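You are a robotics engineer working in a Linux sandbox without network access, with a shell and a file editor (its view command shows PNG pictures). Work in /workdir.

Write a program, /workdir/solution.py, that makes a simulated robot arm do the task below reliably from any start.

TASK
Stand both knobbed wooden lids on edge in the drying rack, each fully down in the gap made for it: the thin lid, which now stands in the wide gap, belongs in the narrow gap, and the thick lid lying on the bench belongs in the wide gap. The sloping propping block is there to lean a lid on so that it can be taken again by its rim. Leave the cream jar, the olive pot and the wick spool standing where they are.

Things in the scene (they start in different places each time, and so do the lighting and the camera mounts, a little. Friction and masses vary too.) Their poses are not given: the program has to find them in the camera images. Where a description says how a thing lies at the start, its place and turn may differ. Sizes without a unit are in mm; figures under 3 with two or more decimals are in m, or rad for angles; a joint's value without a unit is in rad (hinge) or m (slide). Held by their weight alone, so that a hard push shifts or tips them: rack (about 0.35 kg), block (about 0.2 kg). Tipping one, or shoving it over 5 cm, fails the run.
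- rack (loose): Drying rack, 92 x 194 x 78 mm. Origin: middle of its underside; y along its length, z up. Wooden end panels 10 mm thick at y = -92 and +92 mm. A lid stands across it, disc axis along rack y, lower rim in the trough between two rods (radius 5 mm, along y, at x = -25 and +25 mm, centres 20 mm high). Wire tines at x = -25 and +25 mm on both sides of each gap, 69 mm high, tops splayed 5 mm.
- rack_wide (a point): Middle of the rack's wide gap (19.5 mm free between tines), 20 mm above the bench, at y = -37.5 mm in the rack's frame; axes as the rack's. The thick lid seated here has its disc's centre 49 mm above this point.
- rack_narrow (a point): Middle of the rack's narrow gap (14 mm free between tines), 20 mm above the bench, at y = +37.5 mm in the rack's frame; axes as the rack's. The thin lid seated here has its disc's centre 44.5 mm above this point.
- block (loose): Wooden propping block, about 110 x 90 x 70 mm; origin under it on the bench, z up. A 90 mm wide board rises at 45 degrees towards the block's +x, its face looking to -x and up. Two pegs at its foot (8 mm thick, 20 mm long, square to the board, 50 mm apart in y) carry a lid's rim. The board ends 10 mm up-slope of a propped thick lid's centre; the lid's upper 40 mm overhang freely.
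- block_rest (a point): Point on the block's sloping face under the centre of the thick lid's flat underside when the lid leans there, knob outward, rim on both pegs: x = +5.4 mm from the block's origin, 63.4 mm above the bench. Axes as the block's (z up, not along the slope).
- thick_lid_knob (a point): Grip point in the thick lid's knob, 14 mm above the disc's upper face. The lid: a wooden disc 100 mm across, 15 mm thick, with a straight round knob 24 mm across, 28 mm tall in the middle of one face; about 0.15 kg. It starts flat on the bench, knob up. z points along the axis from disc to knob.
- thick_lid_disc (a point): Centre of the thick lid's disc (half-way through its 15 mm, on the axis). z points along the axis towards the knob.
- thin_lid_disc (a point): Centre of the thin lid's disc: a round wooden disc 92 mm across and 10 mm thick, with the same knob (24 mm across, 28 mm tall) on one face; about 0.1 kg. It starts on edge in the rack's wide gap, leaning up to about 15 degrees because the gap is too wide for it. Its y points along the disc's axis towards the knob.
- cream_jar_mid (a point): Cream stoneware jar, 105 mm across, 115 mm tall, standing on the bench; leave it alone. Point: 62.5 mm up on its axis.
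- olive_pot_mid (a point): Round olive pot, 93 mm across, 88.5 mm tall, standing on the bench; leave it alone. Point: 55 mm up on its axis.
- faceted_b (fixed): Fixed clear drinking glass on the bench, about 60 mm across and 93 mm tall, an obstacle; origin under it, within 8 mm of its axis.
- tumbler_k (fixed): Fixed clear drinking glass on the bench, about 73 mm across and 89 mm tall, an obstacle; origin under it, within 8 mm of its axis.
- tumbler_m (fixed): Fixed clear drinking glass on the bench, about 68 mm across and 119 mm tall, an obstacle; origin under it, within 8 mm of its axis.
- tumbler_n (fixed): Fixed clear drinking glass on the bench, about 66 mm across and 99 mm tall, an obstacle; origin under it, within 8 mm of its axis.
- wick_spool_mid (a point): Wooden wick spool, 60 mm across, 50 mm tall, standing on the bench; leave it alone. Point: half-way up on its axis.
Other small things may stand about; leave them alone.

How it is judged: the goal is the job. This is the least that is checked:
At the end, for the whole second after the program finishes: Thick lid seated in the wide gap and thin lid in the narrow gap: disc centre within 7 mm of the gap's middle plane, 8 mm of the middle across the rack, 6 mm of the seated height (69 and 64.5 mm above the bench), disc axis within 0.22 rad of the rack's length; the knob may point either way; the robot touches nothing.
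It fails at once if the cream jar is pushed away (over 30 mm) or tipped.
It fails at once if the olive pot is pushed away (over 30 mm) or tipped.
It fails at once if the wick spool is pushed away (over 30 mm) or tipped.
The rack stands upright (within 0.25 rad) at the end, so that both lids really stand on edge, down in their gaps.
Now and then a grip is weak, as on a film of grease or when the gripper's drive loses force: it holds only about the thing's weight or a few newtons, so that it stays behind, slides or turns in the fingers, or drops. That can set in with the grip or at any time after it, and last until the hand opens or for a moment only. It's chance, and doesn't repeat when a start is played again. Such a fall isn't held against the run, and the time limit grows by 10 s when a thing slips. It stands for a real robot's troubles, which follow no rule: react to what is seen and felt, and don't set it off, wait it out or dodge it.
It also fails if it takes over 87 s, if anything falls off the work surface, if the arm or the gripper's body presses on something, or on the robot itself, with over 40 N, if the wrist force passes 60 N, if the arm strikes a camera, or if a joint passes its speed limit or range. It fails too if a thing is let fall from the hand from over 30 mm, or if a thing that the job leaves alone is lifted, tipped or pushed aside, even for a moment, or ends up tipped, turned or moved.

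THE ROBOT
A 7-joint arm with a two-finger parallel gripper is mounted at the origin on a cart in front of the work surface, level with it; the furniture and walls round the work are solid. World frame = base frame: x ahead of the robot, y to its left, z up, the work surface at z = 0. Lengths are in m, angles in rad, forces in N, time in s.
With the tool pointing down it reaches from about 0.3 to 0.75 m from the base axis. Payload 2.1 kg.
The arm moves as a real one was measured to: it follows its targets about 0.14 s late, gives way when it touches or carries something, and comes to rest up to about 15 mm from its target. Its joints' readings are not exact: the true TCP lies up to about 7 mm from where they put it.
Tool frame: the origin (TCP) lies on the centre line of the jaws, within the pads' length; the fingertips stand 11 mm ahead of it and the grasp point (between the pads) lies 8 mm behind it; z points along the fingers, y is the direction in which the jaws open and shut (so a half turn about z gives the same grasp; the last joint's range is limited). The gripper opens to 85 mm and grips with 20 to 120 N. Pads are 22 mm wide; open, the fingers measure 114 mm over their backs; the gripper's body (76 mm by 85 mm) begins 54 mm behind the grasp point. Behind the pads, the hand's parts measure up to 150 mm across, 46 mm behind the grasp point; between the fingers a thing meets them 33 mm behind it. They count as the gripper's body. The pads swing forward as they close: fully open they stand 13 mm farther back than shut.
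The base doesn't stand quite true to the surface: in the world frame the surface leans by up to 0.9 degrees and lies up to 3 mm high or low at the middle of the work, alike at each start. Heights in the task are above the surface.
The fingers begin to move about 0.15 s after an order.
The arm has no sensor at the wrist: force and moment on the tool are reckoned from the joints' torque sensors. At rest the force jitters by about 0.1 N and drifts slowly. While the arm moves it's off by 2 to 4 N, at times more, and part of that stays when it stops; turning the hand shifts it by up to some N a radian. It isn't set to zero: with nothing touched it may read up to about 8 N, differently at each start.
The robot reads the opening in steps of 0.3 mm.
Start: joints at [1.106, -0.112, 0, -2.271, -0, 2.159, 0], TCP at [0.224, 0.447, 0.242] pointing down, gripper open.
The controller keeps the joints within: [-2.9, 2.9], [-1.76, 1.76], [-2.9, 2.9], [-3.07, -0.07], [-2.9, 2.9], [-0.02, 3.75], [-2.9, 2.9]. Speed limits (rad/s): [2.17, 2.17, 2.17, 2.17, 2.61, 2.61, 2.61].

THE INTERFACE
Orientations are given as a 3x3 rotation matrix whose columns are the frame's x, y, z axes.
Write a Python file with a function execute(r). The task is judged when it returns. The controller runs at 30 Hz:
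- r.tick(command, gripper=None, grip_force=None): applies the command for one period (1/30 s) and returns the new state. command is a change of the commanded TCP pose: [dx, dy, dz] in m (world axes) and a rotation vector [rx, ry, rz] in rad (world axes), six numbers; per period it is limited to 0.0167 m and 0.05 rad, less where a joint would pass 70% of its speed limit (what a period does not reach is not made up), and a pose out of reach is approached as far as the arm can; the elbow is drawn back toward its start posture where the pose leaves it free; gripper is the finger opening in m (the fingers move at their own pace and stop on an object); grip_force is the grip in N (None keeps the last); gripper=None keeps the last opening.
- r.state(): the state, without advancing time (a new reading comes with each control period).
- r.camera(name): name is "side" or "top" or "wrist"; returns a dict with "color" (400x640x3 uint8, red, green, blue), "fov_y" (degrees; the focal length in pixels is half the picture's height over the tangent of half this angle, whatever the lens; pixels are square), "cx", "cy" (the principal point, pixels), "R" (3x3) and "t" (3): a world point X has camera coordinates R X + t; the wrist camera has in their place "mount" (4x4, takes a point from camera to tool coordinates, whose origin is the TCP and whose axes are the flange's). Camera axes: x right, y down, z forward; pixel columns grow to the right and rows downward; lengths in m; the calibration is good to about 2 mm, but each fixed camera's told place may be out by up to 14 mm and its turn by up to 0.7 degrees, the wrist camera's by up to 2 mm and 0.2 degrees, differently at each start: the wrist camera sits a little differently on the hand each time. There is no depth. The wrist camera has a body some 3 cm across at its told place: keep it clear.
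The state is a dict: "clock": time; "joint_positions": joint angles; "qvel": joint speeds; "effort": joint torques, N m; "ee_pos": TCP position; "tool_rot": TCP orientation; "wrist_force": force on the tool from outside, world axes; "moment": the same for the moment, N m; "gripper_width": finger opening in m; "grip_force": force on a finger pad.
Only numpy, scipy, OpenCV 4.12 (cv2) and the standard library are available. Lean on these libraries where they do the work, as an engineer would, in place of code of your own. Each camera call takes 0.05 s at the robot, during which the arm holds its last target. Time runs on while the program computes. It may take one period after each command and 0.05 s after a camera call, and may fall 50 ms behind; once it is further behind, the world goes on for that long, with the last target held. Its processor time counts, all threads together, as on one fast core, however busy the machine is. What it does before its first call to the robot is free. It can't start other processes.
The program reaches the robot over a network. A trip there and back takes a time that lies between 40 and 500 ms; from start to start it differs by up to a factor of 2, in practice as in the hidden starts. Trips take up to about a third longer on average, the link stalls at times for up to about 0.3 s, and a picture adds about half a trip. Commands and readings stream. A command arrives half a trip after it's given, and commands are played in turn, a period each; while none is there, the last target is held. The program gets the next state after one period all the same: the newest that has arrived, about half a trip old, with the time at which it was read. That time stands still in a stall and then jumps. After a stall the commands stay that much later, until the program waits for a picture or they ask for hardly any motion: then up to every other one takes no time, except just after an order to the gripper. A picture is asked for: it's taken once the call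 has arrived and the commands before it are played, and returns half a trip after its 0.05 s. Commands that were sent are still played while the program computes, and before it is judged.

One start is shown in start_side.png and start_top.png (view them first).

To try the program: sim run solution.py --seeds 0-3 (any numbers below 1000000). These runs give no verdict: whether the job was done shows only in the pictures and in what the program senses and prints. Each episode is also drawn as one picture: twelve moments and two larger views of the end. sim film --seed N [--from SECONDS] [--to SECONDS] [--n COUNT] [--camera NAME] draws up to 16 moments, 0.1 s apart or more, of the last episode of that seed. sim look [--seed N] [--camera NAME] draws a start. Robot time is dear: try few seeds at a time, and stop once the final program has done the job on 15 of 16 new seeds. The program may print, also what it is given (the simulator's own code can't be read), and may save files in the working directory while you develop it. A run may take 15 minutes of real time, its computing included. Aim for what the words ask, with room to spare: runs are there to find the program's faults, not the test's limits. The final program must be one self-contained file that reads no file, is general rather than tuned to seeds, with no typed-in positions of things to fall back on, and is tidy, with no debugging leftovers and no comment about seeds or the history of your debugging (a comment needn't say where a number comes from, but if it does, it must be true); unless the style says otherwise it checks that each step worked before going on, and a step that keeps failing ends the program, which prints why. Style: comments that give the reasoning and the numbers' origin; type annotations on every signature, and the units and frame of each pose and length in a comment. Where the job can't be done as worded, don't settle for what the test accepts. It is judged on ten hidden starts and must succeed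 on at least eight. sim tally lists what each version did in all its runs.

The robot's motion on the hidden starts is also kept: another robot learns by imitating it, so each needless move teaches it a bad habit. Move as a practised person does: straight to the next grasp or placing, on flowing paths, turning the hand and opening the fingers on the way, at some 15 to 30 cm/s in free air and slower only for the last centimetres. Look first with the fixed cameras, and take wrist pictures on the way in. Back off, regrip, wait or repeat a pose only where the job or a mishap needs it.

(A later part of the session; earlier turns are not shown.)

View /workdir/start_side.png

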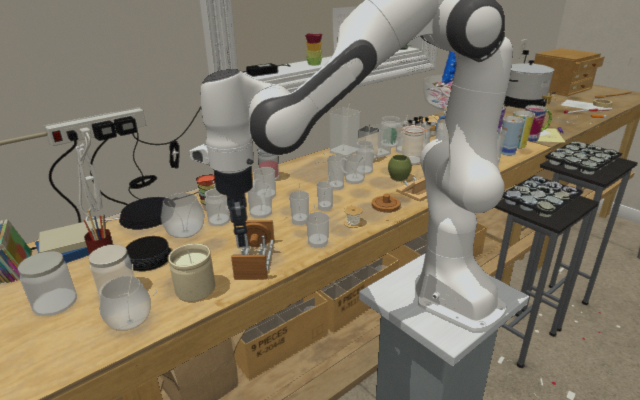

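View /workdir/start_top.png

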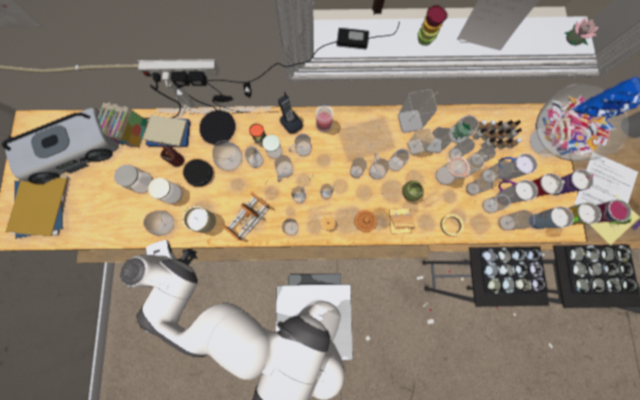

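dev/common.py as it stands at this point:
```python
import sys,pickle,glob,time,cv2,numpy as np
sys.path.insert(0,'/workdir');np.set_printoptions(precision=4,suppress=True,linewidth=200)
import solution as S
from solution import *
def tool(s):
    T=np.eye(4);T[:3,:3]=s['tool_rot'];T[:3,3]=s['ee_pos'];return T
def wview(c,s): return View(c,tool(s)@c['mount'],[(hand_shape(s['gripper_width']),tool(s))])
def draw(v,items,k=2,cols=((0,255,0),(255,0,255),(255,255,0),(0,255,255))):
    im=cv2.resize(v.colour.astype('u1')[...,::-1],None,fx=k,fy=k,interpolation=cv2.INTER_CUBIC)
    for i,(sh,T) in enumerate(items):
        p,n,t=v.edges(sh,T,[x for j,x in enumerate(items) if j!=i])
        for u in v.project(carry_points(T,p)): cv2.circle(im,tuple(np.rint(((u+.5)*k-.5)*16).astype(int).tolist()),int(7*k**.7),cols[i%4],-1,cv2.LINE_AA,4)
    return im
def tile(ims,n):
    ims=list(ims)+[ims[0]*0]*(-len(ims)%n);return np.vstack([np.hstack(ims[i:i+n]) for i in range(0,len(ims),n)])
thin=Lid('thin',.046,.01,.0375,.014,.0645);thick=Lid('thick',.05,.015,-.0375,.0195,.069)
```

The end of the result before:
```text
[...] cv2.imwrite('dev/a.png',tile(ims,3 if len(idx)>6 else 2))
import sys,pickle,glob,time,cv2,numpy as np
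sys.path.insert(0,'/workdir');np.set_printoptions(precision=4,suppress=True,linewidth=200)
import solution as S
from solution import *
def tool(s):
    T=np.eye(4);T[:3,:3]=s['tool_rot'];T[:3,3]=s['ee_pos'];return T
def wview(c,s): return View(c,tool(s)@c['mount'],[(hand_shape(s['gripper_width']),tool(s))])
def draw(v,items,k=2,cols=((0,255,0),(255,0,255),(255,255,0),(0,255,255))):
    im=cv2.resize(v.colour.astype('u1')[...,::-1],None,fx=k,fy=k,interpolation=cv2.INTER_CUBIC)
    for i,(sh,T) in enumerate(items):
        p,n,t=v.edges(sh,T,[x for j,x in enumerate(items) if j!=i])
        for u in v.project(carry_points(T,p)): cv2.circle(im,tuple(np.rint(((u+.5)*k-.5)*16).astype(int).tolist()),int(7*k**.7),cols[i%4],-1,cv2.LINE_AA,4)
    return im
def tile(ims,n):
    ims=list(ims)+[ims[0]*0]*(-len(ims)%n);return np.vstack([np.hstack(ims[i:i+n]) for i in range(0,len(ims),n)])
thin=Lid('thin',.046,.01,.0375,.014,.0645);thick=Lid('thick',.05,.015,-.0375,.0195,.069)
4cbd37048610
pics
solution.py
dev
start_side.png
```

```bash
cd /workdir && sim film --seed 49 --from 3 --to 29 --n 2 --camera top; sim film --seed 49 --from 20 --to 23 --n 4 --camera wrist; python3 -c "
import cv2,glob
for f in sorted(glob.glob('pics/part_*_49.png')): print(f,cv2.imread(f).shape)"; grep -rl "seed 49" /tmp/bash_jobs.$UID/*/stdout | head
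```

```text
picture: /workdir/pics/part_3_49.png
picture: /workdir/pics/part_4_49.png
pics/part_2_49.png (675, 1200, 3)
pics/part_3_49.png (450, 1200, 3)
pics/part_4_49.png (900, 1200, 3)
```

```bash
cd /workdir && python3 -c "
import cv2,numpy as np
im=cv2.imread('pics/part_3_49.png');a,b=im[:,:600],im[:,600:]
c=lambda i:cv2.resize(i[200:290,370:480],None,fx=4,fy=4,interpolation=cv2.INTER_CUBIC)
cv2.imwrite('dev/a.png',np.hstack([c(a),c(b),cv2.absdiff(c(a),c(b))*3]))"
```

View /workdir/dev/a.png

View /workdir/pics/part_4_49.png

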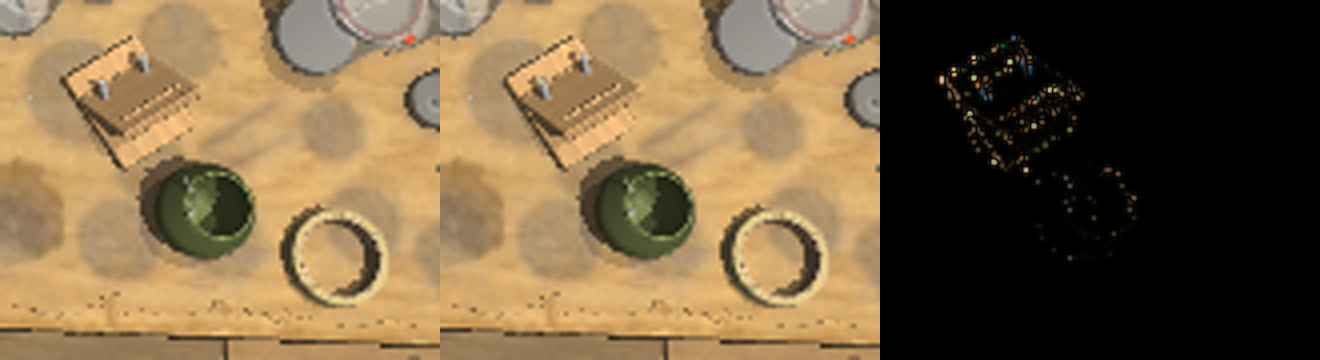

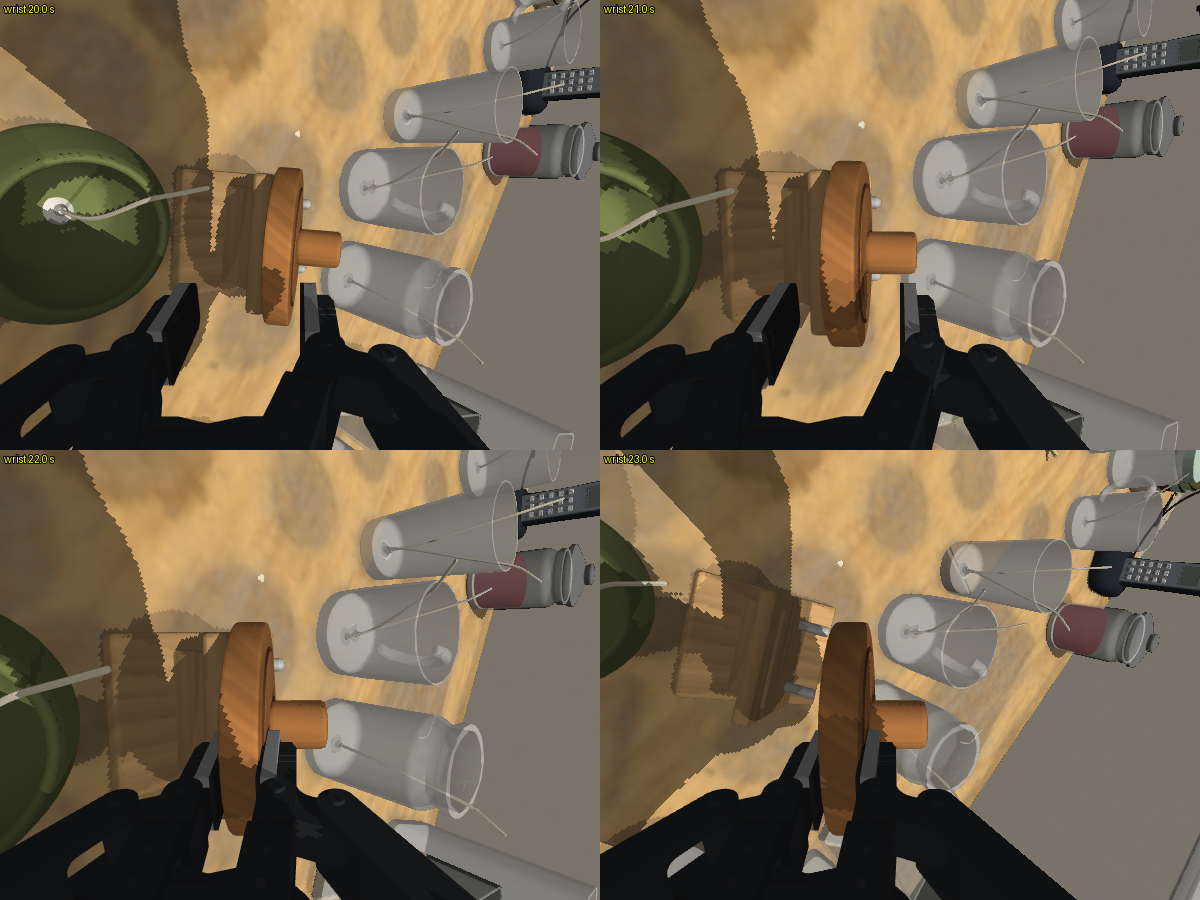

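```bash
cd /workdir && sim film --seed 49 --from 3 --to 12 --n 2 --camera top; sim film --seed 49 --from 12 --to 29 --n 2 --camera top;  python3 -c "
import cv2,numpy as np
o=[]
for k in (3,5,6):
  im=cv2.imread(f'pics/part_{k}_49.png');a,b=im[:,:600],im[:,600:]
  d=cv2.absdiff(a,b);o.append(np.clip(d[190:290].astype(int)*6,0,255).astype('u1'))
cv2.imwrite('dev/a.png',cv2.resize(np.vstack(o),None,fx=2,fy=2))"
cat > dev/force.py <<'E'
from common import *
L=pickle.load(open(glob.glob(f'dev/logs/*{sys.argv[1]}.pkl')[0],'rb'))
for t in L['ticks']:
    s=t[2]
    if float(sys.argv[2])<s['clock']<float(sys.argv[3]): print('%.2f'%s['clock'],np.round(s['wrist_force'],1),np.round(s['moment'],2),round(s['gripper_width']*1e3,1),np.round(np.array(s['ee_pos'])*1e3))
E
python3 dev/force.py 847 20.3 22.8 | awk 'NR%2'
```

View /workdir/dev/a.png

```text
picture: /workdir/pics/part_5_49.png
picture: /workdir/pics/part_6_49.png
20.33 [2.8 1.3 2.5] [-0.79  0.94 -0.17] 44.1 [ 499. -479.  129.]
20.40 [2.6 0.9 2.6] [-0.73  0.86 -0.21] 44.1 [ 501. -478.  130.]
20.43 [2.4 0.8 2.5] [-0.72  0.9  -0.18] 44.1 [ 502. -477.  130.]
20.43 [2.4 0.8 2.5] [-0.72  0.9  -0.18] 44.1 [ 502. -477.  130.]
20.43 [2.4 0.8 2.5] [-0.72  0.9  -0.18] 44.1 [ 502. -477.  130.]
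20.43 [2.4 0.8 2.5] [-0.72  0.9  -0.18] 44.1 [ 502. -477.  130.]
20.69 [1.8 0.4 1.5] [-0.69  0.84 -0.17] 44.1 [ 513. -467.  127.]
20.79 [ 1.  -0.3  2.1] [-0.71  0.9  -0.17] 44.1 [ 514. -466.  126.]
20.87 [0.8 0.1 2.7] [-0.76  0.81 -0.1 ] 44.1 [ 517. -464.  124.]
20.93 [1.2 0.4 2.9] [-0.75  0.79 -0.07] 44.1 [ 521. -460.  122.]
21.00 [1.  0.7 2.6] [-0.75  0.73 -0.03] 44.1 [ 525. -456.  118.]
21.07 [1.9 0.8 2. ] [-0.74  0.84 -0.12] 44.1 [ 529. -451.  114.]
21.13 [2.3 0.6 1.4] [-0.73  0.94 -0.21] 44.1 [ 532. -447.  110.]
21.20 [2.6 1.1 1. ] [-0.86  1.08 -0.2 ] 44.1 [ 534. -444.  106.]
21.27 [2.8 0.6 0.5] [-0.86  1.18 -0.26] 44.1 [ 535. -443.  103.]
21.33 [2.9 0.8 0.6] [-0.94  1.23 -0.24] 44.1 [ 535. -442.  100.]
21.40 [3.2 0.5 1.5] [-0.86  1.03 -0.31] 44.1 [ 535. -441.   99.]
21.47 [2.7 0.9 1. ] [-0.92  1.13 -0.2 ] 44.1 [ 536. -441.   99.]
21.53 [3.  0.9 0.7] [-0.95  1.22 -0.25] 43.5 [ 536. -441.   99.]
21.60 [2.8 0.7 0.9] [-0.9   1.16 -0.24] 34.5 [ 536. -441.   99.]
21.66 [2.6 0.9 0.9] [-0.91  1.15 -0.2 ] 25.7 [ 536. -441.   99.]
21.73 [ 2.2 -0.   0.8] [-0.92  1.37 -0.24] 14.6 [ 535. -442.   98.]
21.80 [2.7 0.3 1.6] [-0.65  1.07 -0.28] 14.0 [ 534. -443.   98.]
21.87 [2.7 0.3 1.9] [-0.63  1.05 -0.25] 14.0 [ 534. -443.   98.]
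21.93 [2.6 0.3 1.8] [-0.61  1.06 -0.25] 14.0 [ 534. -443.   98.]
22.00 [2.4 0.3 1.9] [-0.57  1.04 -0.26] 14.0 [ 534. -443.   98.]
22.06 [2.5 0.3 1.9] [-0.56  1.08 -0.25] 14.0 [ 534. -443.   98.]
22.13 [2.4 0.4 1.9] [-0.58  1.05 -0.23] 14.0 [ 534. -443.   98.]
22.20 [2.5 0.4 1.9] [-0.58  1.09 -0.26] 14.0 [ 534. -443.   98.]
22.27 [2.8 0.7 0.9] [-0.71  1.08 -0.29] 14.0 [ 534. -443.   98.]
22.33 [2.8 0.5 0.6] [-0.85  1.17 -0.31] 14.0 [ 534. -442.   98.]
22.40 [ 2.7  0.4 -0.4] [-1.    1.29 -0.28] 14.0 [ 534. -442.   98.]
22.47 [ 2.1  0.3 -1. ] [-1.13  1.32 -0.22] 14.0 [ 534. -443.  100.]
22.52 [ 2.   0.8 -1.2] [-1.22  1.34 -0.15] 14.0 [ 534. -443.  102.]
22.60 [ 2.5  0.8 -1.2] [-1.15  1.35 -0.22] 14.0 [ 534. -443.  109.]
22.67 [ 1.7  1.1 -2.4] [-1.36  1.47 -0.08] 14.0 [ 534. -444.  117.]
22.73 [ 0.8  2.  -1.2] [-1.36  1.26  0.15] 14.0 [ 534. -445.  127.]
```

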